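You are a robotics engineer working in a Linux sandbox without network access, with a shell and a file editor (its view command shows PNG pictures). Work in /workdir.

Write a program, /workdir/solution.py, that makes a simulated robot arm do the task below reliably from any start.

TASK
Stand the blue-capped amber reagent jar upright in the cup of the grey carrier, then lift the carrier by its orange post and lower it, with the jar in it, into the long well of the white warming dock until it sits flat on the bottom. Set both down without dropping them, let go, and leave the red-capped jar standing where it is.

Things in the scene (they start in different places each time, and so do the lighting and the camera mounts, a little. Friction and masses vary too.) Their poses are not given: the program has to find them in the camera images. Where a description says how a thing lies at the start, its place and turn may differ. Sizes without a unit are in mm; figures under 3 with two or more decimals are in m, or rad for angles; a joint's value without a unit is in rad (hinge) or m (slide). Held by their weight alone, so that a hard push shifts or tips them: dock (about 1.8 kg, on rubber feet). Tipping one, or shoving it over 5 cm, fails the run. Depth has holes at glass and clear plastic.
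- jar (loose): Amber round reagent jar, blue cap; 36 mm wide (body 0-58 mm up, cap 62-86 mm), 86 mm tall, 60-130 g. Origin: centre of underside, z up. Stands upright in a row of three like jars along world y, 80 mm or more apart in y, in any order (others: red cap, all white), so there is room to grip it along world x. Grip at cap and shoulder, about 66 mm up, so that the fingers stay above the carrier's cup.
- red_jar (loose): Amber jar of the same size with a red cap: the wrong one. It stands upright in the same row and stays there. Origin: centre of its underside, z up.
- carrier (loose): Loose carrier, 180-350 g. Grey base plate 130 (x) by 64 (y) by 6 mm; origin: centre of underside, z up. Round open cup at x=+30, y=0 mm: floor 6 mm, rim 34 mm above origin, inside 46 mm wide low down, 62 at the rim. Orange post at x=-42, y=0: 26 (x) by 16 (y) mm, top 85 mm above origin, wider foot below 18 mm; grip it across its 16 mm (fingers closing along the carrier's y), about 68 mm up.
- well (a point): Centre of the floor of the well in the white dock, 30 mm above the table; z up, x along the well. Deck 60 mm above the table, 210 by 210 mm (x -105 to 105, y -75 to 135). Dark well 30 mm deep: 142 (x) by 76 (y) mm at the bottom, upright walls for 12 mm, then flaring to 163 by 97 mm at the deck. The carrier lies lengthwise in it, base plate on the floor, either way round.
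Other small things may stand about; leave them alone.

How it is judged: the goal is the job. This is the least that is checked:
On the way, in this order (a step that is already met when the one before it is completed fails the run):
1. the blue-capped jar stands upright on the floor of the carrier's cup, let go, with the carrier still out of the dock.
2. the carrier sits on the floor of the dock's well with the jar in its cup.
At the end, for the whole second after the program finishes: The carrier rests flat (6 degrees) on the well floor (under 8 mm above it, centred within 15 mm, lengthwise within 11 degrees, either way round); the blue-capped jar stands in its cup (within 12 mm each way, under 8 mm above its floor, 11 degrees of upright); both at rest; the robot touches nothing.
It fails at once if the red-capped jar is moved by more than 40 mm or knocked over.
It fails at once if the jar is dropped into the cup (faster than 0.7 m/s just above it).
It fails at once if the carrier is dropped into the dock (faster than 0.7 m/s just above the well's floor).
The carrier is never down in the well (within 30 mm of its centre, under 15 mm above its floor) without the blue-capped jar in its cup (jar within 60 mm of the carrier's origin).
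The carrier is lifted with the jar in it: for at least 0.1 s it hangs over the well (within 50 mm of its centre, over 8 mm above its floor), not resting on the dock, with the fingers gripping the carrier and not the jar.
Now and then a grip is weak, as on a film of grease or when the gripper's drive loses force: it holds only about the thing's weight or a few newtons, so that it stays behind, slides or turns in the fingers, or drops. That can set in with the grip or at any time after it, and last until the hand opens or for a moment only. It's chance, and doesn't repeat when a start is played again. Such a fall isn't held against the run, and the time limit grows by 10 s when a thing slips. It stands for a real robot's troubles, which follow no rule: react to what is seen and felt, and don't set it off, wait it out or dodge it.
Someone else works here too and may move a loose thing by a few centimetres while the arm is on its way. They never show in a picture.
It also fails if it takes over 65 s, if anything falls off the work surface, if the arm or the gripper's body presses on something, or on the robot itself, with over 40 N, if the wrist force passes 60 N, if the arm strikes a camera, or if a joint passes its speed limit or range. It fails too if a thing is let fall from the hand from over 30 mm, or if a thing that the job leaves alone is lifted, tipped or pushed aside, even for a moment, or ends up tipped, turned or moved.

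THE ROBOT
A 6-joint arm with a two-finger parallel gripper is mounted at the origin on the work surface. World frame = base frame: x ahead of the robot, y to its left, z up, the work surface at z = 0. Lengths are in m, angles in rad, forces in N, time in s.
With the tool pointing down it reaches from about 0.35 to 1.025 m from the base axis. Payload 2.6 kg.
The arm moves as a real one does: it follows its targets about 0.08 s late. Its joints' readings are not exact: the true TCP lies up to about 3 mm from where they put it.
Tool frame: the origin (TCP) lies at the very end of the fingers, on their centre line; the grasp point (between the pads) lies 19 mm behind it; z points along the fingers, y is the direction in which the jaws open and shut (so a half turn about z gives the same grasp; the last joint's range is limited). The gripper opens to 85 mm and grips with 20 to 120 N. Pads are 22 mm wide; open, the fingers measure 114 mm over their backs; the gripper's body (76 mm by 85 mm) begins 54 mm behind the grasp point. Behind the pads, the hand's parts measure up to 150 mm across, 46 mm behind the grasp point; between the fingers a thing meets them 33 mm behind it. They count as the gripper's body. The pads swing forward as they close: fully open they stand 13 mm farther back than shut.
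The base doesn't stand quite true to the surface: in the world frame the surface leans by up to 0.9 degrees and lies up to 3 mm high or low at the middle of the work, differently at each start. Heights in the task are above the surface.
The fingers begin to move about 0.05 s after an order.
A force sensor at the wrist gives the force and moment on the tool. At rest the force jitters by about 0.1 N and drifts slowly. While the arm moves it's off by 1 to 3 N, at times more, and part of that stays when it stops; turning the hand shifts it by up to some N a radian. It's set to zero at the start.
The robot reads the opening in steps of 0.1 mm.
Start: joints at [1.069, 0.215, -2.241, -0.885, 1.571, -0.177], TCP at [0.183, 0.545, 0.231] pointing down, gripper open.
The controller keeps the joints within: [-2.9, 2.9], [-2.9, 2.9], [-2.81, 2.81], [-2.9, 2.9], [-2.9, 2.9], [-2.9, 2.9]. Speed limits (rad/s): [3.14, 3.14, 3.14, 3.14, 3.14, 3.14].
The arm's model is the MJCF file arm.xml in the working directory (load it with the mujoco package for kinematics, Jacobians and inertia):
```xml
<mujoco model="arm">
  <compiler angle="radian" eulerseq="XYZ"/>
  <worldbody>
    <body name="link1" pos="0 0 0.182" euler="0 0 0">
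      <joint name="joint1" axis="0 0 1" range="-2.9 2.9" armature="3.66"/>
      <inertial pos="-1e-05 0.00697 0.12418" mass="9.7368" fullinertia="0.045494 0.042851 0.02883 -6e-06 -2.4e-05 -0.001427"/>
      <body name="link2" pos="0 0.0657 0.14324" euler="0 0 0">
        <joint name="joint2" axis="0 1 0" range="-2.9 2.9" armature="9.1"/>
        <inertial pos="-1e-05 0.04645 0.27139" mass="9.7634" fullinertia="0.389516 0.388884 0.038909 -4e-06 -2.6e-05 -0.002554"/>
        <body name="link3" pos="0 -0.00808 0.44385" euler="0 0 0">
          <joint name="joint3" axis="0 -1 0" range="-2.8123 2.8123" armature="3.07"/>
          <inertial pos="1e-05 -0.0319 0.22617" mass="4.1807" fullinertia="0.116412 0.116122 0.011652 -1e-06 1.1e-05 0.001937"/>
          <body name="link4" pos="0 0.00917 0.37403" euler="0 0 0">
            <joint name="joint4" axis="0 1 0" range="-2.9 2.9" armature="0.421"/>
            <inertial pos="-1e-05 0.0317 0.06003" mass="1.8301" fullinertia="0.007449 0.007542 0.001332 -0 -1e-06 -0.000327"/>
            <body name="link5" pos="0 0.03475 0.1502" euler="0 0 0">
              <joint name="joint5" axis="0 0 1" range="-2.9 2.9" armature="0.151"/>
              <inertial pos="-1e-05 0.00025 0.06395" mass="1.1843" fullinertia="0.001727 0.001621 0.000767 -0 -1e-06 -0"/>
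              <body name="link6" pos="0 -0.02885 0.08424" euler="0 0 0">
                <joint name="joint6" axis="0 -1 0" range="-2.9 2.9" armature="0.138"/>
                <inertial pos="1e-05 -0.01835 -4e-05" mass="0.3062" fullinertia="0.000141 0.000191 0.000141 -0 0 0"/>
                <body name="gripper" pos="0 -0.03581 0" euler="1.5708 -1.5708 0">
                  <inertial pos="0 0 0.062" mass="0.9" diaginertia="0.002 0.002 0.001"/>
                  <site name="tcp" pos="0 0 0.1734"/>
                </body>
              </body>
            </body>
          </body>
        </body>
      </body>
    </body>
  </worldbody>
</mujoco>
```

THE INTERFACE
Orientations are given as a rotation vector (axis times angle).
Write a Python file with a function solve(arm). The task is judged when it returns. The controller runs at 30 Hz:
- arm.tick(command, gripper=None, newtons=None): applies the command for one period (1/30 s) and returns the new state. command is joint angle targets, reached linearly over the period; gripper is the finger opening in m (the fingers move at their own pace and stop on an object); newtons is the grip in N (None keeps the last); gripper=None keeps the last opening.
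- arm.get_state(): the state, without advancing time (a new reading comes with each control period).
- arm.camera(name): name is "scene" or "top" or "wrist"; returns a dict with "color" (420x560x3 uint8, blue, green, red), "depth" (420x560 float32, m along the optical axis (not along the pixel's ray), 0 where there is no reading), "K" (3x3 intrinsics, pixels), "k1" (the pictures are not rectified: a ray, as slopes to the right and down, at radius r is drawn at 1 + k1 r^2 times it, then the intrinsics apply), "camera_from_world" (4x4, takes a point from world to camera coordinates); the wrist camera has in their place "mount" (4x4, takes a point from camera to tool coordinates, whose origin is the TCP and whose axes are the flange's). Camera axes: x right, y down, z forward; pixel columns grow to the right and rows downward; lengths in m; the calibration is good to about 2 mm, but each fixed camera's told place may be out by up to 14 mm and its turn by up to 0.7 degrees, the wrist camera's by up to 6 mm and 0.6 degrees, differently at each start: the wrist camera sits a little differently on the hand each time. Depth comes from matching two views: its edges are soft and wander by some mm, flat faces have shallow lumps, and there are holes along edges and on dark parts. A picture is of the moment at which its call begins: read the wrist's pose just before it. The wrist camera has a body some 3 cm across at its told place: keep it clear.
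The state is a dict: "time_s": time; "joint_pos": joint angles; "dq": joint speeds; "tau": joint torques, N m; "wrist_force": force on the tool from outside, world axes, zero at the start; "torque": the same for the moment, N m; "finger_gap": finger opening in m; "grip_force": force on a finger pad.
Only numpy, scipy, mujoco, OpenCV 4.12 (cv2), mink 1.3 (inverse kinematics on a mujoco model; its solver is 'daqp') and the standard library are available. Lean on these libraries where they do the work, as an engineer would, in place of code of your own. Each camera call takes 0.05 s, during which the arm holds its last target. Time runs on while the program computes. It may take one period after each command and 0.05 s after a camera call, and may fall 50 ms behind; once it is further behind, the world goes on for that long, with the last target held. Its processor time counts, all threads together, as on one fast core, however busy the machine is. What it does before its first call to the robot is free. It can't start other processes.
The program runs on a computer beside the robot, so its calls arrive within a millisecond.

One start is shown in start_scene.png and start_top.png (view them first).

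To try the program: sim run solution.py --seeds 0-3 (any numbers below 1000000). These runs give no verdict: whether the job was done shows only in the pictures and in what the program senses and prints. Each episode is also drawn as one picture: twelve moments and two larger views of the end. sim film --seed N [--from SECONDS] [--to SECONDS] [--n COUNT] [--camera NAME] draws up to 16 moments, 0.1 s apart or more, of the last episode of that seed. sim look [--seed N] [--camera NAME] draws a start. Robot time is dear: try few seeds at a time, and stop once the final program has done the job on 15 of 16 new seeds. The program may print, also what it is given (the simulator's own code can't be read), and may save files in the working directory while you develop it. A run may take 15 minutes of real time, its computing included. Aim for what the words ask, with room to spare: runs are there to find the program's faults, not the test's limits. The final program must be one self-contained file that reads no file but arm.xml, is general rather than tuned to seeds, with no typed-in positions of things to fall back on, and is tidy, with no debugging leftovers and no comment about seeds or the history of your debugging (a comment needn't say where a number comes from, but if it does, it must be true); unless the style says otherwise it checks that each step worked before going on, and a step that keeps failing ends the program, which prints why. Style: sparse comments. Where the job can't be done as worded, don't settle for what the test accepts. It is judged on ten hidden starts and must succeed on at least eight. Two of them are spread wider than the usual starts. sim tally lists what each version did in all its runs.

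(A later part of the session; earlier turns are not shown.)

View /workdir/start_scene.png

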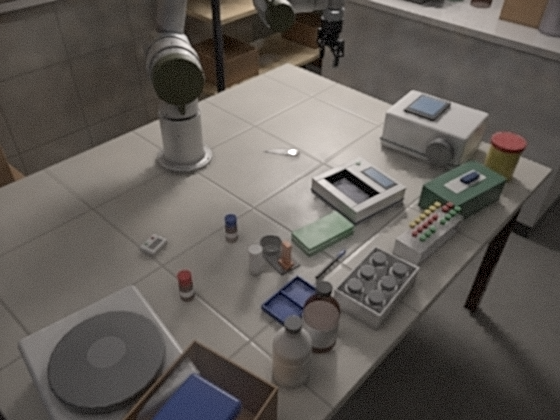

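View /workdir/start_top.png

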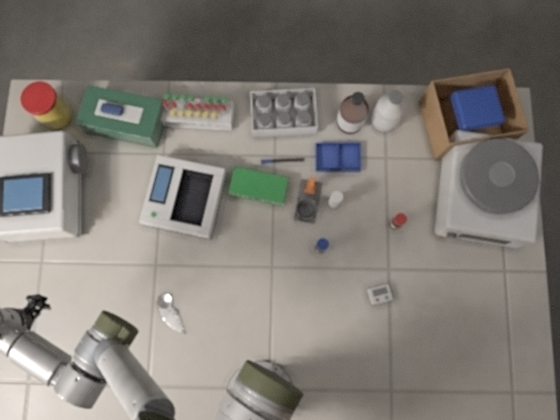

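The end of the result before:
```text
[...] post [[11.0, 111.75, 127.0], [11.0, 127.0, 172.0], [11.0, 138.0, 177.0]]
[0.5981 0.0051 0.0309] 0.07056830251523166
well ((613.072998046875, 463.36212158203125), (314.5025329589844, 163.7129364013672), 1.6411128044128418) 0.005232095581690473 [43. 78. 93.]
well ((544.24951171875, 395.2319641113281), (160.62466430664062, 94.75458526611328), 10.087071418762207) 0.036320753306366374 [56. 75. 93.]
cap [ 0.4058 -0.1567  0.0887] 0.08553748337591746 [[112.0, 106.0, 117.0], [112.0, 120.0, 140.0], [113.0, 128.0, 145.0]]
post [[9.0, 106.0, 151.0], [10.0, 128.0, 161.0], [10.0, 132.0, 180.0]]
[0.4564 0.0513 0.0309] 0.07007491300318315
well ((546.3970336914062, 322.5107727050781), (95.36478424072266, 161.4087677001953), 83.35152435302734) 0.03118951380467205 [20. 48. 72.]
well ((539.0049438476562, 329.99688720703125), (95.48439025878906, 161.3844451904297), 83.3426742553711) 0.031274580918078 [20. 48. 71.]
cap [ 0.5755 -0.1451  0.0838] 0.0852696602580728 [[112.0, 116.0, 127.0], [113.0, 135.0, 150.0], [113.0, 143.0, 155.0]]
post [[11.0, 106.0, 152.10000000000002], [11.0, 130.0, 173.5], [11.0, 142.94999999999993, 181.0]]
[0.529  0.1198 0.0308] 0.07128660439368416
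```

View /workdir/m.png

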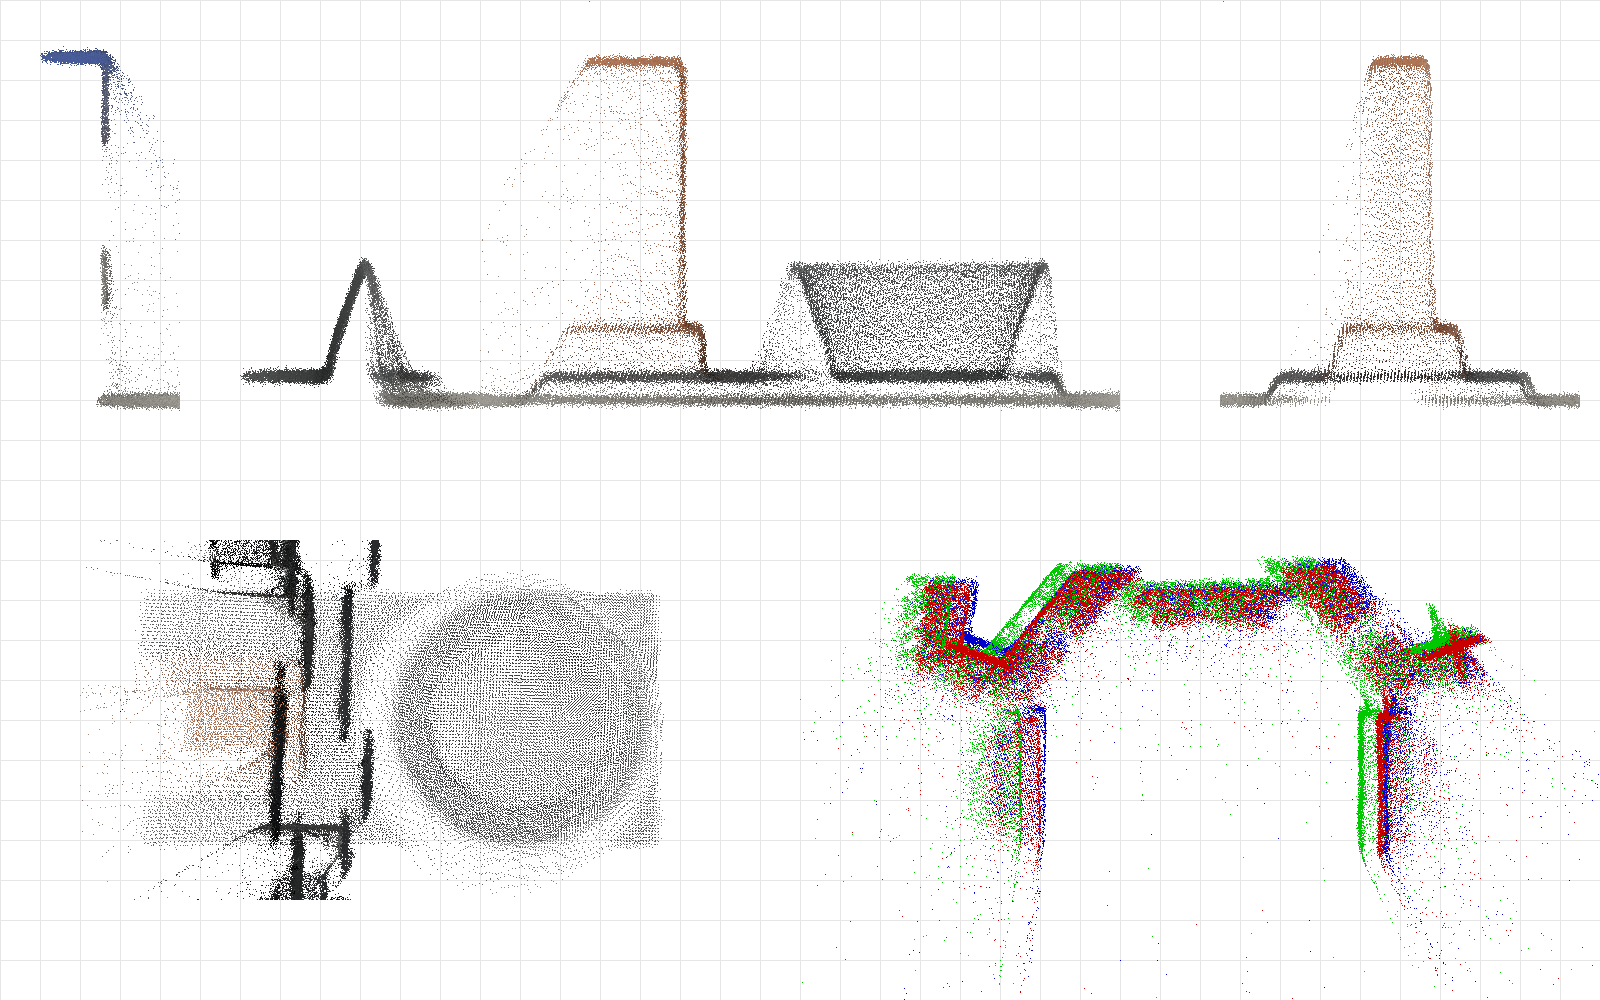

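```bash
cd /workdir; cat > solution.py <<'E'
"""Stand the blue-capped jar in the carrier, then lower the carrier into the dock's well.

Poses are 4x4 matrices in the bench frame, whose plane z = 0 is the work surface.
"""
from itertools import product

import cv2
import mink
import mujoco
import numpy as np
from scipy import ndimage
from scipy.optimize import least_squares
from scipy.spatial import cKDTree
from scipy.spatial.distance import cdist
from scipy.spatial.transform import Rotation

DT = 1 / 30
UP = np.array([0.0, 0.0, 1.0])
PLAIN, BLUE, ORANGE = 0, 1, 2
FULL_OPEN = 0.085
PAD_TO_TCP = 0.019
CUP_FLOOR = np.array([0.030, 0.0, 0.006])
CUP_DEPTH = 0.028
POST_TOP = np.array([-0.042, 0.0, 0.085])
CAP_CENTRE = np.array([0.0, 0.0, 0.074])
DECK_Z, WELL_Z = 0.060, 0.030
WELL_MOUTH = np.array([0.163, 0.097])
LOOK_Z = 0.20
CLEARANCE = 0.013
JOINT_SPEED = 2.2


class Failure(Exception):
    """The job can't go on."""


class Retry(Exception):
    """A step didn't work and may be tried again."""


# Geometry

def wrap(angle):
    return (angle + np.pi) % (2 * np.pi) - np.pi


def pose(position=(0, 0, 0), rotvec=(0, 0, 0)):
    T = np.eye(4)
    T[:3, :3] = Rotation.from_rotvec(rotvec).as_matrix()
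    T[:3, 3] = position
    return T


def apply(T, points):
    return points @ T[:3, :3].T + T[:3, 3]


def relative(frame, T):
    return np.linalg.solve(frame, T)


def raised(T, height):
    return pose(UP * height) @ T


def tilt(T):
    return np.arccos(np.clip(T[2, 2], -1, 1))


def heading(T):
    return np.arctan2(T[1, 0], T[0, 0])


def turn_between(A, B):
    return Rotation.from_matrix(relative(A, B)[:3, :3]).magnitude()


def close(A, B, distance, angle):
    return np.linalg.norm(A[:3, 3] - B[:3, 3]) < distance and turn_between(A, B) < angle


def lean_to(axis):
    """Rotation vector of the shortest turn from straight up to axis."""
    return Rotation.align_vectors([axis], [UP])[0].as_rotvec()


def levelled(T, z):
    return pose([T[0, 3], T[1, 3], z], UP * heading(T))


def hand_down(position, yaw):
    return pose(position, UP * yaw) @ pose(rotvec=[np.pi, 0, 0])


def pinned(rotations, local, anchor):
    """Poses with the given rotations that all put the point local at anchor."""
    poses = np.tile(np.eye(4), (len(rotations), 1, 1))
    poses[:, :3, :3] = rotations
    poses[:, :3, 3] = anchor - rotations @ local
    return poses


def euler_grid(axes, *degrees):
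    return Rotation.from_euler(axes, list(product(*degrees)), degrees=True).as_matrix()


def to_coords(T):
    """Hand pose as position, yaw and lean; the yaw wraps where the last joint's range ends."""
    lean = lean_to(-T[:3, 2])
    base = np.arctan2(T[1, 3], T[0, 3]) - np.arctan2(0.1, np.hypot(*T[:2, 3]))
    return np.r_[T[:3, 3], base + wrap(heading(pose(rotvec=-lean) @ T) - base), lean[:2]]


def from_coords(c):
    return pose(c[:3], [c[4], c[5], 0]) @ hand_down([0, 0, 0], c[3])


# Shapes, as rows of surface point (mm), normal and colour

def revolved(start, end, colour, x=0):
    start, end = np.array(start, float), np.array(end, float)
    length = np.linalg.norm(end - start)
    nz, nr = (end - start) / length * [1, -1]
    return [(x + r * np.cos(a), r * np.sin(a), z, nr * np.cos(a), nr * np.sin(a), nz, colour)
            for r, z in np.linspace(start, end, int(length / 2) + 2)
            for a in np.linspace(0, 2 * np.pi, int(np.pi * r) + 1, endpoint=False)]


def box(low, high, colour):
    rows = []
    for axis, sign in [(0, -1), (0, 1), (1, -1), (1, 1), (2, 1)]:
        spans = [np.arange(a + 1, b, 2) for a, b in zip(low, high)]
        spans[axis] = [high[axis] if sign > 0 else low[axis]]
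        rows += [(*p, *(sign * np.eye(3)[axis]), colour) for p in product(*spans)]
    return rows


def thinned(points, spacing):
    return np.unique(np.round(points / spacing), axis=0, return_index=True)[1]


def hand_points(opening):
    """Outline of fingers, linkage, body, camera and wrist in the tool frame."""
    y = opening * 500
    return np.array([*product([-11, 11], [-y - 14, -y, y, y + 14], [-2, -22, -42]),
                     *product([-19, 0, 19], [-y - 33, -y - 16, y + 16, y + 33], [-58]),
                     *product([-38, -19, 19, 38], [-42, -21, 0, 21, 42], [-73]),
                     *product([65, 85, 105], [-43, -23, -3], [-122, -160]),
                     *product([-50, 0, 50], [-45, 0, 45], [-170, -220, -270])]) / 1000


class Thing:
    """A loose thing: its shape and its last known pose."""

    def __init__(self, rows):
        rows = np.array(rows)
        self.points, self.normals, self.colours = rows[:, :3] / 1000, rows[:, 3:6], rows[:, 6]
        self.tree = cKDTree(self.points)
        self.probes = np.random.default_rng(0).choice(len(rows), 600, replace=False)
        self.outline = self.points[thinned(self.points, 0.014)]
        self.pose = None

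    def agreement(self, view, poses):
        """Per pose, how many surface probes the picture bears out and how many it refutes."""
        R = poses[:, :3, :3].transpose(0, 2, 1)
        points = self.points[self.probes] @ R + poses[:, None, :3, 3]
        sight = view.eye - points
        facing = (self.normals[self.probes] @ R * sight).sum(-1) > 0.35 * np.linalg.norm(sight, axis=-1)
        behind, colour = view.compare(points)
        seen = facing & (behind > -0.008)
        match = np.clip(1.5 - np.abs(behind) / 0.004, 0, 1) * (colour == self.colours[self.probes])
        hits = np.where(seen, match, 0).sum(1)
        return hits, seen.sum(1) - hits

    def align(self, view, T):
        """Point-to-plane ICP."""
        near = view.firm & (np.abs(view.points - apply(T, UP * 0.04)).max(-1) < 0.09)
        cloud = view.points[near]
        cloud = cloud[::len(cloud) // 8000 + 1]
        cloud = cloud[cloud[:, 2] > 0.003]
        for reach in (0.008, 0.007, 0.006, 0.005, 0.004, 0.003, 0.003, 0.003):
            local = apply(np.linalg.inv(T), cloud)
            distance, index = self.tree.query(local, distance_upper_bound=reach)
            local, index = local[distance < reach], index[distance < reach]
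            normals = self.normals[index]
            facing = (normals * (apply(np.linalg.inv(T), view.eye) - local)).sum(1) > 0
            error = (normals * (local - self.points[index])).sum(1)
            J = np.c_[normals, np.cross(local, normals) / 0.04]
            weighted = J.T * facing / (1 + (3 * error / reach) ** 2)
            step = np.linalg.solve(weighted @ J + 0.5 * np.eye(6), weighted @ error)
            T = T @ pose(step[:3], step[3:] / 0.04)
        return T

    def fit(self, view, batches):
        """Set the pose from batches of guesses, likeliest first; False if none fits the picture."""
        best, best_score = None, 0
        for guesses in batches:
            hits, misses = self.agreement(view, guesses)
            fits = np.array([self.align(view, T) for T in guesses[np.argsort(misses - hits)[:2]]])
            hits, misses = self.agreement(view, fits)
            score = hits - 3 * misses - 15
            i = score.argmax()
            if score[i] > best_score:
                best, best_score = fits[i], score[i]
                if hits[i] > 8 * misses[i]:
                    break
        if best is not None:
            self.pose = best
        return best is not None

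    def locate(self, view):
        return self.fit(view, self.guesses(view))

    def locate_in_hand(self, view, hand, held):
        def batches():
            yield (hand @ held)[None]
            pads = -UP * PAD_TO_TCP
            swings = euler_grid("y", range(-60, 61, 4))
            yield hand @ np.concatenate([pinned(swings, pads, pads + UP * slide)
                                         for slide in np.arange(-0.008, 0.036, 0.004)]) @ held
        return self.fit(view, batches())


class Jar(Thing):
    name, colour, width, opening, force = "blue-capped jar", BLUE, 0.035, 0.068, 60

    def __init__(self):
        super().__init__(revolved((18, 58), (18, 0), PLAIN)[::-1] + revolved((16.5, 86), (16.5, 62), BLUE)
                         + revolved((0, 86), (16, 86), BLUE))
        self.leanings = euler_grid("ZY", range(0, 360, 15), range(15, 106, 15))

    def guesses(self, view):
        caps = []
        for patch in view.patches(BLUE):
            sight = patch.mean(0) - view.eye
            caps.append(patch.mean(0) + 0.011 * sight / np.linalg.norm(sight))
        for rotations, cap in product([np.eye(3)[None], self.leanings], caps):
            yield pinned(rotations, CAP_CENTRE, cap)

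    def grasps(self):
        """Along the jar's axis if it stands, slanting down from the cap's side if it lies."""
        axis, centre = self.pose[:3, 2], apply(self.pose, UP * 0.066)
        if tilt(self.pose) < 0.7:
            frame = pose(centre, lean_to(axis if tilt(self.pose) > 0.1 else UP))
            yaws = np.radians(range(0, 360, 15))
        else:
            frame = pose(centre - 0.004 * axis + 0.006 * UP, lean_to(axis) / 2)
            yaws = np.arctan2(axis[1], axis[0]) + np.array([0, np.pi])
        return [frame @ hand_down(-UP * PAD_TO_TCP, yaw) for yaw in yaws]


class Carrier(Thing):
    name, colour, width, opening, force = "carrier", ORANGE, 0.016, 0.050, 110

    def __init__(self):
        super().__init__(box((-65, -32, 0), (65, 32, 6), PLAIN) + box((-60, -15, 6), (-24, 15, 18), ORANGE)
                         + box((-55, -8, 18), (-29, 8, 85), ORANGE) + revolved((22.5, 6), (30, 33), PLAIN, x=30)
                         + revolved((30, 33.5), (32, 33.5), PLAIN, x=30))
        self.turns = euler_grid("Z", range(0, 360, 4))
        self.leanings = euler_grid("ZYX", range(0, 360, 10), range(-30, 41, 10), range(-24, 25, 12))

    def guesses(self, view):
        if self.pose is not None:
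            yield self.pose[None]
        tops = [p[p[:, 2] > np.percentile(p[:, 2], 97) - 0.008].mean(0) for p in view.patches(ORANGE)]
        for top in tops:
            yield pinned(self.turns, POST_TOP, top)
        if self.pose is not None:
            shifts = np.arange(-0.048, 0.049, 0.006)
            turns = self.pose[:3, :3] @ euler_grid("Z", range(-24, 25, 12))
            yield np.concatenate([pinned(turns, CUP_FLOOR, apply(self.pose, CUP_FLOOR + [x, y, 0]))
                                  for x, y in product(shifts, shifts)])
        for top in tops[:2]:
            yield pinned(self.leanings, POST_TOP, top)

    def grasps(self):
        frame = self.pose if tilt(self.pose) > 0.05 else levelled(self.pose, self.pose[2, 3])
        return [frame @ hand_down([POST_TOP[0], 0, 0.068 - PAD_TO_TCP], yaw) for yaw in (0, np.pi)]


# Pictures

class View:
    """One picture, with a point and a colour class for each pixel."""

    def __init__(self, shot, camera):
        self.K, self.k1, self.camera, self.eye = shot["K"], shot["k1"], camera, camera[:3, 3]
        self.depth = cv2.medianBlur(shot["depth"], 3)
        (fx, _, cx), (_, fy, cy), _ = self.K.tolist()
        v, u = np.indices(self.depth.shape, dtype=np.float32)
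        x, y, stretch = (u - cx) / fx, (v - cy) / fy, 1
        bend = float(self.k1) * (x * x + y * y)
        for _ in range(4):
            stretch = 1 + bend / stretch ** 2
        self.rays = cv2.transform(np.dstack([x / stretch, y / stretch, np.ones_like(x)]), camera[:3, :3])
        self.points = self.rays * self.depth[..., None] + self.eye.astype(np.float32)
        self.z = np.where(self.depth > 0, self.points[..., 2], np.nan)
        jump = cv2.morphologyEx(self.depth, cv2.MORPH_GRADIENT, np.ones((3, 3), np.uint8))
        self.firm = (self.depth > 0) & (jump < 0.001 + 6 * self.depth / fx)
        hue, saturation, self.brightness = cv2.split(cv2.cvtColor(shot["color"], cv2.COLOR_BGR2HSV))
        vivid = (saturation > 70) & (self.brightness > 40)
        self.colours = np.select([vivid & (hue > 102) & (hue < 128), vivid & (hue > 5) & (hue < 20)], [BLUE, ORANGE])

    def compare(self, points):
        """How far behind each point the pictured surface lies (nan if unseen), and its colour."""
        local = apply(np.linalg.inv(self.camera), points)
        slope = local[..., :2] / np.maximum(local[..., 2:], 1e-3)
        r2 = np.minimum((slope ** 2).sum(-1, keepdims=True), 2)
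        pixel = np.rint(slope * (1 + self.k1 * r2) * np.diag(self.K)[:2] + self.K[:2, 2]).astype(int)
        u = np.clip(pixel[..., 0], 0, self.depth.shape[1] - 1)
        v = np.clip(pixel[..., 1], 0, self.depth.shape[0] - 1)
        depth = self.depth[v, u]
        seen = (u == pixel[..., 0]) & (v == pixel[..., 1]) & (depth > 0)
        return np.where(seen, depth - local[..., 2], np.nan), self.colours[v, u]

    def surface(self):
        """Pose of the work surface."""
        p = self.points[::5, ::5][np.abs(self.z[::5, ::5]) < 0.05]
        A = np.c_[p[:, :2], np.ones(len(p))]
        plane = np.array([0, 0, np.percentile(p[:, 2], 40)])
        for band in (0.02, 0.012, 0.007, 0.004, 0.003):
            on = np.abs(p[:, 2] - A @ plane) < band
            plane = np.linalg.lstsq(A[on], p[on, 2], rcond=None)[0]
        return pose(UP * plane[2], lean_to([-plane[0], -plane[1], 1]))

    def regions(self, mask, least_area):
        pixel_area = (self.eye[2] / self.K[0, 0]) ** 2
        _, labels, stats, _ = cv2.connectedComponentsWithStats(mask.astype(np.uint8))
        return [labels == i for i in np.argsort(-stats[:, 4]) if i and stats[i, 4] * pixel_area > least_area]

    def patches(self, colour):
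        """Points of each raised patch of a colour that is about the size of the cap or the post."""
        found = [self.points[r] for r in self.regions((self.colours == colour) & (self.z > 0.022) & (self.z < 0.17), 1e-4)]
        return [p for p in found if np.linalg.norm(p[:, :2].std(0)) < 0.022]

    def spots(self, colour):
        """Centres of the patches of a colour, those that stand freest first."""
        def crowding(centre):
            distance = np.linalg.norm(self.points[..., :2] - centre[:2], axis=-1)
            ring = self.z[(distance > 0.03) & (distance < 0.06)]
            return np.sum(np.abs(ring) > 0.04) / (ring.size + 1) - min(centre[2], 0.06) * 5
        return sorted((np.median(p, 0) for p in self.patches(colour)), key=crowding)

    def well(self):
        """Pose of the well's floor, from the outline of its dark mouth in the deck."""
        deck = np.abs(self.z - DECK_Z) < 0.008
        if not deck.any():
            return None
        dark = self.brightness < 0.6 * np.percentile(self.brightness[deck], 70)
        sunken = np.abs(self.z - WELL_Z) < 0.012
        for mask in (dark | sunken, dark, ~deck):
            mask = cv2.morphologyEx(mask.astype(np.uint8), cv2.MORPH_OPEN, np.ones((5, 5), np.uint8))
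            for region in self.regions(mask, 0.006):
                contours, _ = cv2.findContours(region.astype(np.uint8), cv2.RETR_EXTERNAL, cv2.CHAIN_APPROX_NONE)
                u, v = contours[0][:, 0].T
                rays = self.rays[v, u]
                edge = self.eye[:2] + rays[:, :2] * (DECK_Z - self.eye[2]) / rays[:, 2:]
                centre, size, angle = cv2.minAreaRect(edge.astype(np.float32))
                if np.abs(sorted(size, reverse=True) - WELL_MOUTH).max() > 0.018:
                    continue

                def outside(p):
                    local = (edge - p[:2]) @ pose(rotvec=UP * p[2])[:2, :2]
                    return (np.abs(local) - WELL_MOUTH / 2).max(1) - p[3]
                start = [*centre, np.radians(angle + 90 * (size[0] < size[1])), 0]
                x, y, yaw, _ = least_squares(outside, start, loss="cauchy", f_scale=0.001).x
                well = pose([x, y, WELL_Z], UP * yaw)
                border = [(0.092 * i, 0.06 * j, DECK_Z - WELL_Z) for i, j in product((-1, 0, 1), repeat=2) if i or j]
                if np.sum(np.abs(self.compare(apply(well, np.array(border)))[0]) < 0.012) >= 5:
                    return well
        return None


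class Terrain:
    """Height map of all that stands on the bench."""
    CELL, CORNER, SHAPE = 0.005, np.array([-0.1, -1.0]), (260, 400)

    def __init__(self):
        self.heights = np.zeros(self.SHAPE, np.float32)

    def cells(self, points):
        index = np.clip(np.rint((points[..., :2] - self.CORNER) / self.CELL).astype(int), 0, np.array(self.SHAPE) - 1)
        return index[..., 0], index[..., 1]

    def tops(self):
        standing = self.heights > 0
        return np.c_[np.argwhere(standing) * self.CELL + self.CORNER, self.heights[standing]]

    def update(self, view, mask):
        tops = self.tops()
        self.heights[self.cells(tops[view.compare(tops - UP * 0.004)[0] > 0.01])] = 0
        points = view.points[mask & (view.z > 0.009) & (view.z < 0.25)]
        np.maximum.at(self.heights, self.cells(points), points[:, 2])

    def grown(self, heights, margin):
        size = 2 * round(margin / self.CELL) + 1
        return cv2.dilate(heights, cv2.getStructuringElement(cv2.MORPH_ELLIPSE, (size, size)))

    def remove(self, thing):
        points = apply(thing.pose, thing.points)
        footprint = np.zeros(self.SHAPE, np.uint8)
        footprint[self.cells(points)] = 1
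        under = self.grown(footprint, 0.01) > 0
        self.heights[under] = np.minimum(self.heights[under], max(points[:, 2].min(), 0))

    def room(self, clouds):
        """Distance from each cloud of points to the nearest obstacle."""
        tops = self.tops()
        tops = tops[np.linalg.norm(tops[:, :2] - np.mean(clouds, (0, 1))[:2], axis=1) < 0.28]
        tops = tops[tops[:, 2] > np.min(clouds, (0, 1))[2] - 0.03]
        return np.array([np.hypot(cdist(c[:, :2], tops[:, :2]), np.maximum(c[:, 2:] - tops[:, 2], 0)).min(initial=1)
                         for c in clouds])

    def route(self, start, goal, body, keep_low):
        """Path of hand coordinates on which the body's points go round or over all obstacles."""
        a, b = to_coords(start), to_coords(goal)
        span = b[:2] - a[:2]
        length = np.linalg.norm(span)
        s = np.linspace(0, 1, 3 + int(length / 0.007 + np.abs(b - a)[3:].max() / 0.1))[:, None]
        line = a + s * (b - a)
        offsets = np.array([body @ from_coords(c)[:3, :3].T for c in line])
        tight, wide = self.grown(self.heights, 0.02), self.grown(self.heights, 0.04)
        side = np.array([-span[1], span[0]]) / max(length, 0.1)

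        def profile(heights, xy):
            need = (heights[self.cells(offsets[..., :2] + xy[:, None])] - offsets[..., 2]).max(1) + CLEARANCE
            need = ndimage.maximum_filter1d(need, 3)
            hump = np.minimum(np.maximum.accumulate(need), np.maximum.accumulate(need[::-1])[::-1])
            return np.maximum(hump, min(a[2], b[2]) if keep_low else line[:, 2])

        def cost(xy):
            radius = np.linalg.norm(xy, axis=1)
            cramped = radius.min() < min(0.36, radius[0], radius[-1])
            z = profile(tight, xy)
            return np.linalg.norm(np.diff(xy, axis=0), axis=1).sum() + 2 * (z.max() + profile(wide, xy).mean()) + cramped

        bends = (0, -0.08, 0.08, -0.17, 0.17) if keep_low else (0, -0.1, 0.1)
        xy = min((line[:, :2] + 3 * s * (1 - s) * (first * (1 - s) + last * s) * side
                  for first, last in product(bends, bends)), key=cost)
        return np.vstack([a, np.c_[xy, profile(tight, xy), line[:, 3:]], b])


# Motion

class Robot:
    def __init__(self, arm):
        self.config = mink.Configuration(mujoco.MjModel.from_xml_path("arm.xml"))
        self.task = mink.FrameTask("tcp", "site", position_cost=1.0, orientation_cost=0.3)
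        self.limits = [mink.ConfigurationLimit(self.config.model, min_distance_from_limits=0.04)]
        self.bench = np.eye(4)
        self.arm = arm
        self.state = arm.get_state()
        self.command = np.array(self.state["joint_pos"])
        self.opening = FULL_OPEN

    def fk(self, q):
        self.config.update(q)
        return relative(self.bench, self.config.get_transform_frame_to_world("tcp", "site").as_matrix())

    def ik(self, T, q, steps):
        self.config.update(q)
        self.task.set_target(mink.SE3.from_matrix(self.bench @ T))
        for _ in range(steps):
            change = mink.solve_ik(self.config, [self.task], 1.0, "daqp", damping=1e-6, limits=self.limits)
            self.config.integrate_inplace(change, 1.0)
        return self.config.q

    def hand(self):
        return self.fk(self.state["joint_pos"])

    def target(self):
        return self.fk(self.command)

    def reaches(self, T):
        q = self.command
        for c in np.linspace(to_coords(self.target()), to_coords(T), 8)[1:]:
            q = self.ik(from_coords(c), q, 3)
        return close(self.fk(q), T, 0.001, 0.01) and abs(q[5]) < 2.8

    def tick(self, q, **gripper):
        self.command = q
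        self.state = self.arm.tick(q, **gripper)

    def wait(self, seconds):
        for _ in range(round(seconds / DT)):
            self.tick(self.command)

    def follow(self, path, speed, stop=None, joint_speed=JOINT_SPEED):
        """Run smoothly along a path of hand coordinates; True if stop() cut it short."""
        path = np.vstack([path[0]] + [np.linspace(a, b, 2 + int(np.linalg.norm((b - a) * [1, 1, 1, .1, .1, .1]) / 0.02))[1:]
                                      for a, b in zip(path, path[1:])])
        joints = [self.command]
        for T in map(from_coords, path[1:]):
            joints.append(self.ik(T, joints[-1], 2))
            if not close(self.fk(joints[-1]), T, 0.003, 0.05):
                raise Retry("the way leads out of the arm's reach")
        joints = np.array(joints)
        spans = np.maximum(np.linalg.norm(np.diff(path[:, :3], axis=0), axis=1) / speed,
                           np.abs(np.diff(joints, axis=0)).max(1) / joint_speed)
        times = np.r_[0, np.cumsum(spans + 1e-6)]
        half = int(np.clip(speed * 30, 2, min(7, 3 + times[-1] * 15)))
        ticks = np.arange(1 - half, times[-1] / DT + half + 1) * DT
        window = np.hanning(2 * half + 3)[1:-1]
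        plan = np.column_stack([np.interp(ticks, times, q) for q in joints.T])
        for q in ndimage.convolve1d(plan, window / window.sum(), axis=0, mode="nearest"):
            self.tick(q)
            if stop and stop():
                return True
        return False

    def straight(self, T, speed, stop=None):
        return self.follow(np.array([to_coords(self.target()), to_coords(T)]), speed, stop)

    def touch_sense(self, newtons):
        rest = self.state["wrist_force"][2]
        return lambda: self.state["wrist_force"][2] - rest > newtons

    def set_fingers(self, opening, newtons=None):
        self.opening = opening
        self.tick(self.command, gripper=opening, newtons=newtons)

    def await_fingers(self):
        gaps = []
        while len(gaps) < 6 or (np.ptp(gaps[-4:]) > 0.00025 and len(gaps) < 60):
            self.tick(self.command)
            gaps.append(self.state["finger_gap"])
        return gaps[-1]


# The job

class Job:
    def __init__(self, arm):
        self.jar, self.carrier, self.terrain = Jar(), Carrier(), Terrain()
        self.robot = Robot(arm)
        self.park = self.robot.target()
        self.mount_fix = np.eye(4)
        self.top = self.well = self.held = None

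    def wrist_shot(self):
        self.robot.wait(0.17)
        self.robot.state = self.robot.arm.get_state()
        return self.robot.state["joint_pos"], self.robot.arm.camera("wrist")

    def wrist_view(self, q, shot):
        hand = self.robot.fk(q)
        view = View(shot, hand @ self.mount_fix @ shot["mount"])
        if self.held is None:
            x, y, z = cv2.split(cv2.transform(view.points, np.linalg.inv(hand)[:3]))
            fingers = (view.depth > 0) & (np.abs(x) < 0.045) & (np.abs(y) < 0.09) & (z < 0.003)
            self.terrain.update(view, view.firm & ~ndimage.maximum_filter(fingers, 15))
        return view

    def look(self):
        return self.wrist_view(*self.wrist_shot())

    def look_from_top(self):
        """The top camera's view, set level and, once the well is measured, lined up with it."""
        shot = self.robot.arm.camera("top")
        camera = np.linalg.inv(shot["camera_from_world"])
        view = View(shot, relative(View(shot, camera).surface(), camera))
        return shot, view

    def travel(self, goal):
        robot = self.robot
        path = self.terrain.route(robot.target(), goal, hand_points(robot.opening), keep_low=False)
        robot.follow(path, 0.45)

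    def go_above(self, point, yaw=None):
        yaw = heading(self.robot.target()) if yaw is None else yaw
        stations = (hand_down([point[0], point[1], LOOK_Z], yaw + turn) @ pose([-0.02, 0, 0])
                    for turn in (0, 0.6, -0.6, np.pi))
        self.travel(self.first_in_reach(stations))

    def first_in_reach(self, hands):
        for hand in hands:
            if self.robot.reaches(hand):
                return hand
        raise Retry("the place is out of the arm's reach")

    def best_hand(self, hands, opening):
        """Of several hand poses, one with room around it that needs little turning."""
        room = self.terrain.room([apply(T, hand_points(opening)) for T in hands])
        turn = np.abs([to_coords(T)[3] for T in hands] - to_coords(self.robot.target())[3])
        return self.first_in_reach(hands[i] for i in np.argsort(0.003 * turn - np.minimum(room, 0.03)))

    def survey(self):
        """Find the well and calibrate the cameras on it, from two opposite wrist views."""
        for _ in range(3):
            top_shot, top = self.look_from_top()
            rough = top.well()
            if rough is not None:
                break
        else:
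            raise Failure("the top camera doesn't show the dock")
        shots, sights = [], []
        for yaw in (np.pi / 2, -np.pi / 2):
            for shift in (0.01, 0.04, -0.02):
                self.go_above(rough[:3, 3] - [0, shift * np.sin(yaw), 0], yaw)
                q, shot = self.wrist_shot()
                hand = self.robot.fk(q)
                view = View(shot, hand @ shot["mount"])
                well = view.well()
                if well is not None:
                    break
            else:
                raise Failure("the wrist camera doesn't show the dock's well")
            surface = view.surface()
            well = View(shot, relative(surface, view.camera)).well()
            shots.append((q, shot))
            sights.append((hand, relative(hand, surface @ well)))

        def wells(p):
            return [hand @ pose([*p[:2], 0], [*p[2:], 0]) @ seen for hand, seen in sights]
        fit = least_squares(lambda p: np.subtract(*wells(p))[:2, 2:].ravel(), np.zeros(4)).x
        self.mount_fix = pose([*fit[:2], 0], [*fit[2:], 0])
        well = wells(fit)[1]
        normal = well[:3, 2]
        self.robot.bench = pose(normal * (normal @ well[:3, 3] - WELL_Z), lean_to(normal))
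        self.well = relative(self.robot.bench, well)
        self.top = View(top_shot, pose(self.well[:3, 3] - rough[:3, 3]) @ top.camera)
        off_arm = ~ndimage.maximum_filter(self.top.z > 0.22, 15)
        self.terrain.update(self.top, off_arm)
        for q, shot in shots:
            self.wrist_view(q, shot)

    def places_to_search(self, thing):
        if thing.pose is not None:
            yield thing.pose[:3, 3]
        else:
            yield from self.top.spots(thing.colour)[:2]
        self.travel(self.park)
        self.top = View(self.robot.arm.camera("top"), self.top.camera)
        yield from self.top.spots(thing.colour)[:3]

    def find(self, thing):
        for place in self.places_to_search(thing):
            if 0.28 < np.hypot(*place[:2]) < 0.95:
                self.go_above(place)
                for _ in range(2):
                    view = self.look()
                    if thing.locate(view):
                        return view
        raise Retry(f"the {thing.name} is nowhere to be seen")

    def plan_grasp(self, thing):
        self.terrain.remove(thing)
        return self.best_hand(thing.grasps(), thing.opening)

    def pick(self, thing):
        """Grip a thing, following it if it is moved meanwhile."""
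        robot, back = self.robot, pose(-UP * 0.055)
        robot.set_fingers(thing.opening, thing.force)
        grasp = self.plan_grasp(thing)
        for _ in range(4):
            self.travel(grasp @ back)
            if not thing.locate(self.look()):
                raise Retry(f"lost sight of the {thing.name}")
            aimed, grasp = grasp, self.plan_grasp(thing)
            if close(aimed, grasp, 0.005, 0.3):
                break
        else:
            raise Retry(f"the {thing.name} keeps moving")
        seen = thing.pose
        pads = apply(relative(seen, grasp), -UP * PAD_TO_TCP)
        if robot.straight(grasp, 0.12, robot.touch_sense(7)):
            trouble = f"the fingers met something on the way to the {thing.name}"
        else:
            robot.wait(0.1)
            robot.set_fingers(0)
            if abs(robot.await_fingers() - thing.width) < 0.005:
                self.held = relative(robot.hand(), seen)
                return
            trouble = f"the fingers missed the {thing.name}"
        self.let_go(thing)
        raise Retry(trouble)

    def let_go(self, thing):
        robot = self.robot
        if robot.opening != thing.opening:
            robot.set_fingers(thing.opening)
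            robot.await_fingers()
        self.held = None
        robot.straight(robot.target() @ pose(-UP * 0.055), 0.25)

    def dropped(self, thing):
        return self.robot.state["finger_gap"] < thing.width - 0.007

    def check_hold(self, thing):
        """Measure how the thing sits in the fingers now."""
        view = self.look()
        hand = self.robot.hand()
        thing.pose = hand @ self.held
        if self.dropped(thing):
            self.let_go(thing)
            raise Retry(f"the {thing.name} slipped out of the fingers")
        thing.locate_in_hand(view, hand, self.held)
        self.held = relative(hand, thing.pose)
        return view

    def lift(self, thing):
        """Raise the thing a little and see that it came along."""
        robot, before = self.robot, self.held
        start = robot.target()
        robot.straight(raised(start, CLEARANCE), 0.1)
        self.check_hold(thing)
        if np.abs((self.held - before)[2, 3]) > 0.005 or tilt(relative(before, self.held)) > 0.1:
            self.set_down(thing, start)
            raise Retry(f"the {thing.name} slid in the fingers")

    def carry(self, thing, goal):
        robot = self.robot
        body = np.vstack([hand_points(thing.width), apply(self.held, thing.outline)])
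        path = self.terrain.route(robot.target(), goal, body, keep_low=True)
        robot.follow(path, 0.2, lambda: self.dropped(thing), joint_speed=1.4)
        return self.check_hold(thing)

    def set_down(self, thing, goal):
        """Lower until the thing is felt to rest, then let go."""
        robot = self.robot
        touching = robot.touch_sense(7)
        if not robot.straight(raised(goal, 0.004), 0.08, touching):
            robot.straight(raised(goal, -0.006), 0.015, touching)
        robot.tick(np.array(robot.state["joint_pos"]))
        thing.pose = robot.hand() @ self.held
        self.let_go(thing)

    def place(self, thing, seats, depth):
        """Carry the held thing over one of seats(), line it up there and lower it by depth."""
        def aim():
            return self.best_hand([seat @ np.linalg.inv(self.held) for seat in seats()], thing.opening)
        goal = aim()
        for _ in range(4):
            view = self.carry(thing, raised(goal, depth + CLEARANCE))
            if thing is self.jar:
                self.carrier.locate(view)
            aimed, goal = goal, aim()
            if close(aimed, goal, 0.004, 0.06):
                break
        self.set_down(thing, goal)

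    def load_jar(self):
        def seats():
            cup = levelled(self.carrier.pose, self.carrier.pose[2, 3]) @ pose(CUP_FLOOR)
            return [cup @ pose(rotvec=UP * yaw) for yaw in np.radians(range(0, 360, 15))]
        self.pick(self.jar)
        self.lift(self.jar)
        self.place(self.jar, seats, CUP_DEPTH)

    def move_carrier(self, seat, depth):
        self.pick(self.carrier)
        self.lift(self.carrier)
        self.place(self.carrier, lambda: [seat, seat @ pose(rotvec=UP * np.pi)], depth)

    def jar_in_cup(self, distance, angle):
        T = relative(self.carrier.pose, self.jar.pose)
        return np.linalg.norm(T[:3, 3] - CUP_FLOOR) < distance and tilt(T) < angle

    def carrier_docked(self):
        T = relative(self.well, self.carrier.pose)
        return np.hypot(*T[:2, 3]) < 0.012 and abs(T[2, 3]) < 0.005 and tilt(T) < 0.06 and abs(T[1, 0]) < 0.15

    def next_step(self):
        """Look at how things stand and do what is still to do; True when nothing is."""
        view = self.find(self.carrier)
        if not self.jar.locate(view):
            self.find(self.jar)
        if not self.jar_in_cup(0.01, 0.14):
            self.load_jar()
        elif not self.carrier_docked():
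            self.move_carrier(self.well, DECK_Z - WELL_Z)
        else:
            return True
        return False

    def run(self):
        self.survey()
        trouble = "things don't end up where they are put"
        for _ in range(9):
            try:
                if self.next_step():
                    return
            except Retry as retry:
                trouble = str(retry)
                print(f"Trying again: {trouble}.")
        raise Failure(trouble)


def solve(arm):
    cv2.setNumThreads(1)
    try:
        Job(arm).run()
        print("Done: the jar stands in the carrier and the carrier sits in the dock.")
    except (Failure, Retry) as reason:
        print(f"Gave up: {reason}.")
E
cat > t1.py <<'E'
from solution import *
import pickle,glob,time
np.set_printoptions(precision=4,suppress=True,linewidth=160)
jar,car=Jar(),Carrier();print(len(jar.points),len(car.points),len(jar.outline),len(car.outline))
ims=[]
for f in sorted(glob.glob('data/c1_*')):
    d=pickle.load(open(f,'rb'));s=d['top'];C=np.linalg.inv(s['camera_from_world']);t=time.time();v=View(s,C);print('view',time.time()-t);v=View(s,relative(v.surface(),C))
    w=v.well();print('TOP',w[:3,3],heading(w),v.spots(BLUE),v.spots(ORANGE))
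    h=cv2.applyColorMap(np.clip((np.nan_to_num(v.z)+.01)/.11*255,0,255).astype('u1'),cv2.COLORMAP_TURBO);h[v.depth==0]=0;ims.append(np.vstack([s['color'],h]))
    for tag,T,c in d['w']:
        C=T@c['mount'];v=View(c,relative(View(c,C).surface(),C))
        if tag=='dock': w=v.well();print(w[:3,3],heading(w))
        for th in (jar,car):
            th.pose=None;t=time.time();ok=th.locate(v);t=time.time()-t
            print('  ',tag,th.name,'%.3f'%t,ok and (th.pose[:3,3],round(heading(th.pose),3),round(tilt(th.pose),3),np.ravel(th.agreement(v,th.pose[None]))))
cv2.imwrite('m.png',np.hstack(ims))
E
OMP_NUM_THREADS=1 python t1.py | sed 's/np.float64//g;s/array//g'
```

View /workdir/m.png

```text
2752 6439 57 140
view 0.020985126495361328
TOP [0.4517 0.353  0.03  ] 2.8038522230031067 [([ 0.5496, -0.3154,  0.0825], dtype=float32), ([0.8329, 0.4648, 0.0988], dtype=float32)] [([ 0.5524, -0.0434,  0.0456], dtype=float32), ([ 0.7271, -0.606 ,  0.1364], dtype=float32)]
[0.4403 0.3491 0.03  ] 2.8102051588904664
   dock blue-capped jar 0.001 False
   dock carrier 0.000 False
[0.4365 0.3545 0.03  ] 2.8113322418282625
   dock blue-capped jar 0.001 False
   dock carrier 0.000 False
   car blue-capped jar 0.000 False
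   car carrier 0.050 (([ 0.5741, -0.0085, -0.0002]), (0.742), (0.004), ([182.0428,  14.9572]))
   jar blue-capped jar 0.014 (([ 0.5455, -0.3113,  0.    ]), (0.029), (0.011), ([52.4361,  1.5639]))
   jar carrier 0.249 False
   jar blue-capped jar 0.016 (([ 0.5437, -0.3118,  0.0001]), (0.012), (0.011), ([63.5166,  1.4834]))
   jar carrier 0.000 False
   car blue-capped jar 0.000 False
   car carrier 0.047 (([ 0.575 , -0.0134, -0.0001]), (0.731), (0.004), ([194.6352,  19.3648]))
   car blue-capped jar 0.000 False
   car carrier 0.050 (([ 0.5753, -0.014 , -0.0002]), (0.725), (0.003), ([204.8769,  16.1231]))
view 0.004392862319946289
TOP [0.5323 0.4162 0.03  ] 0.17382270716076983 [([ 0.392 , -0.1365,  0.0785], dtype=float32), ([0.8088, 0.4878, 0.0979], dtype=float32)] [([0.4378, 0.0022, 0.0525], dtype=float32), ([0.8284, 0.3118, 0.0783], dtype=float32), ([0.8297, 0.2652, 0.0716], dtype=float32), ([0.8281, 0.2072, 0.0677], dtype=float32), ([0.8342, 0.3404, 0.0828], dtype=float32)]
[0.538  0.3917 0.03  ] 0.17360090622605892
   dock blue-capped jar 0.001 False
   dock carrier 0.000 False
[0.5435 0.3955 0.03  ] 0.17416795483949296
   dock blue-capped jar 0.129 False
   dock carrier 0.214 False
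   car blue-capped jar 0.000 False
   car carrier 0.047 (([ 0.4572,  0.0244, -0.0002]), (1.414), (0.004), ([181.1546,  21.8454]))
   jar blue-capped jar 0.015 (([ 0.4063, -0.1539, -0.0005]), (0.006), (0.014), ([53.,  1.]))
   jar carrier 0.194 (([ 0.4592,  0.025 , -0.0001]), (1.451), (0.003), ([154.3651,  30.6349]))
   jar blue-capped jar 0.016 (([ 0.4052, -0.1552, -0.0004]), (0.013), (0.007), ([54.,  0.]))
   jar carrier 0.181 False
   car blue-capped jar 0.015 (([ 0.3985, -0.1587, -0.0007]), (0.008), (0.028), ([150.9767,   3.0233]))
   car carrier 0.046 (([ 0.4516,  0.0216, -0.0002]), (1.427), (0.002), ([191.7814,  16.2186]))
   car blue-capped jar 0.000 False
   car carrier 0.048 (([ 0.452 ,  0.0215, -0.0002]), (1.442), (0.003), ([224.749,  17.251]))
view 0.004361391067504883
TOP [0.5608 0.3302 0.03  ] 3.0372188891026872 [([ 0.5746, -0.1379,  0.0818], dtype=float32), ([0.8356, 0.4702, 0.0996], dtype=float32)] [([0.5257, 0.0543, 0.0481], dtype=float32)]
[0.5467 0.3234 0.03  ] 3.0264455724886474
   dock blue-capped jar 0.001 False
   dock carrier 0.181 False
[0.5388 0.3308 0.03  ] 3.026074690984145
   dock blue-capped jar 0.068 False
   dock carrier 0.001 False
   car blue-capped jar 0.000 False
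   car carrier 0.047 (([ 0.5166,  0.0987, -0.0002]), (1.347), (0.001), ([185.7945,  14.2055]))
   jar blue-capped jar 0.015 (([ 0.5582, -0.1333, -0.0004]), (0.007), (0.008), ([54.,  0.]))
   jar carrier 0.203 (([ 0.5196,  0.1   , -0.0002]), (1.328), (0.001), ([165.9634,  34.0366]))
   jar blue-capped jar 0.016 (([ 0.5751, -0.1426, -0.0005]), (0.013), (0.012), ([53.9872,  0.0128]))
   jar carrier 0.001 False
   car blue-capped jar 0.016 (([ 0.5783, -0.1523, -0.0003]), (0.006), (0.029), ([152.786,   9.214]))
   car carrier 0.048 (([ 0.5228,  0.0914, -0.0001]), (1.338), (0.003), ([194.7865,  13.2135]))
   car blue-capped jar 0.000 False
   car carrier 0.051 (([ 0.5223,  0.0912, -0.0001]), (1.337), (0.003), ([211.4597,  16.5403]))
```

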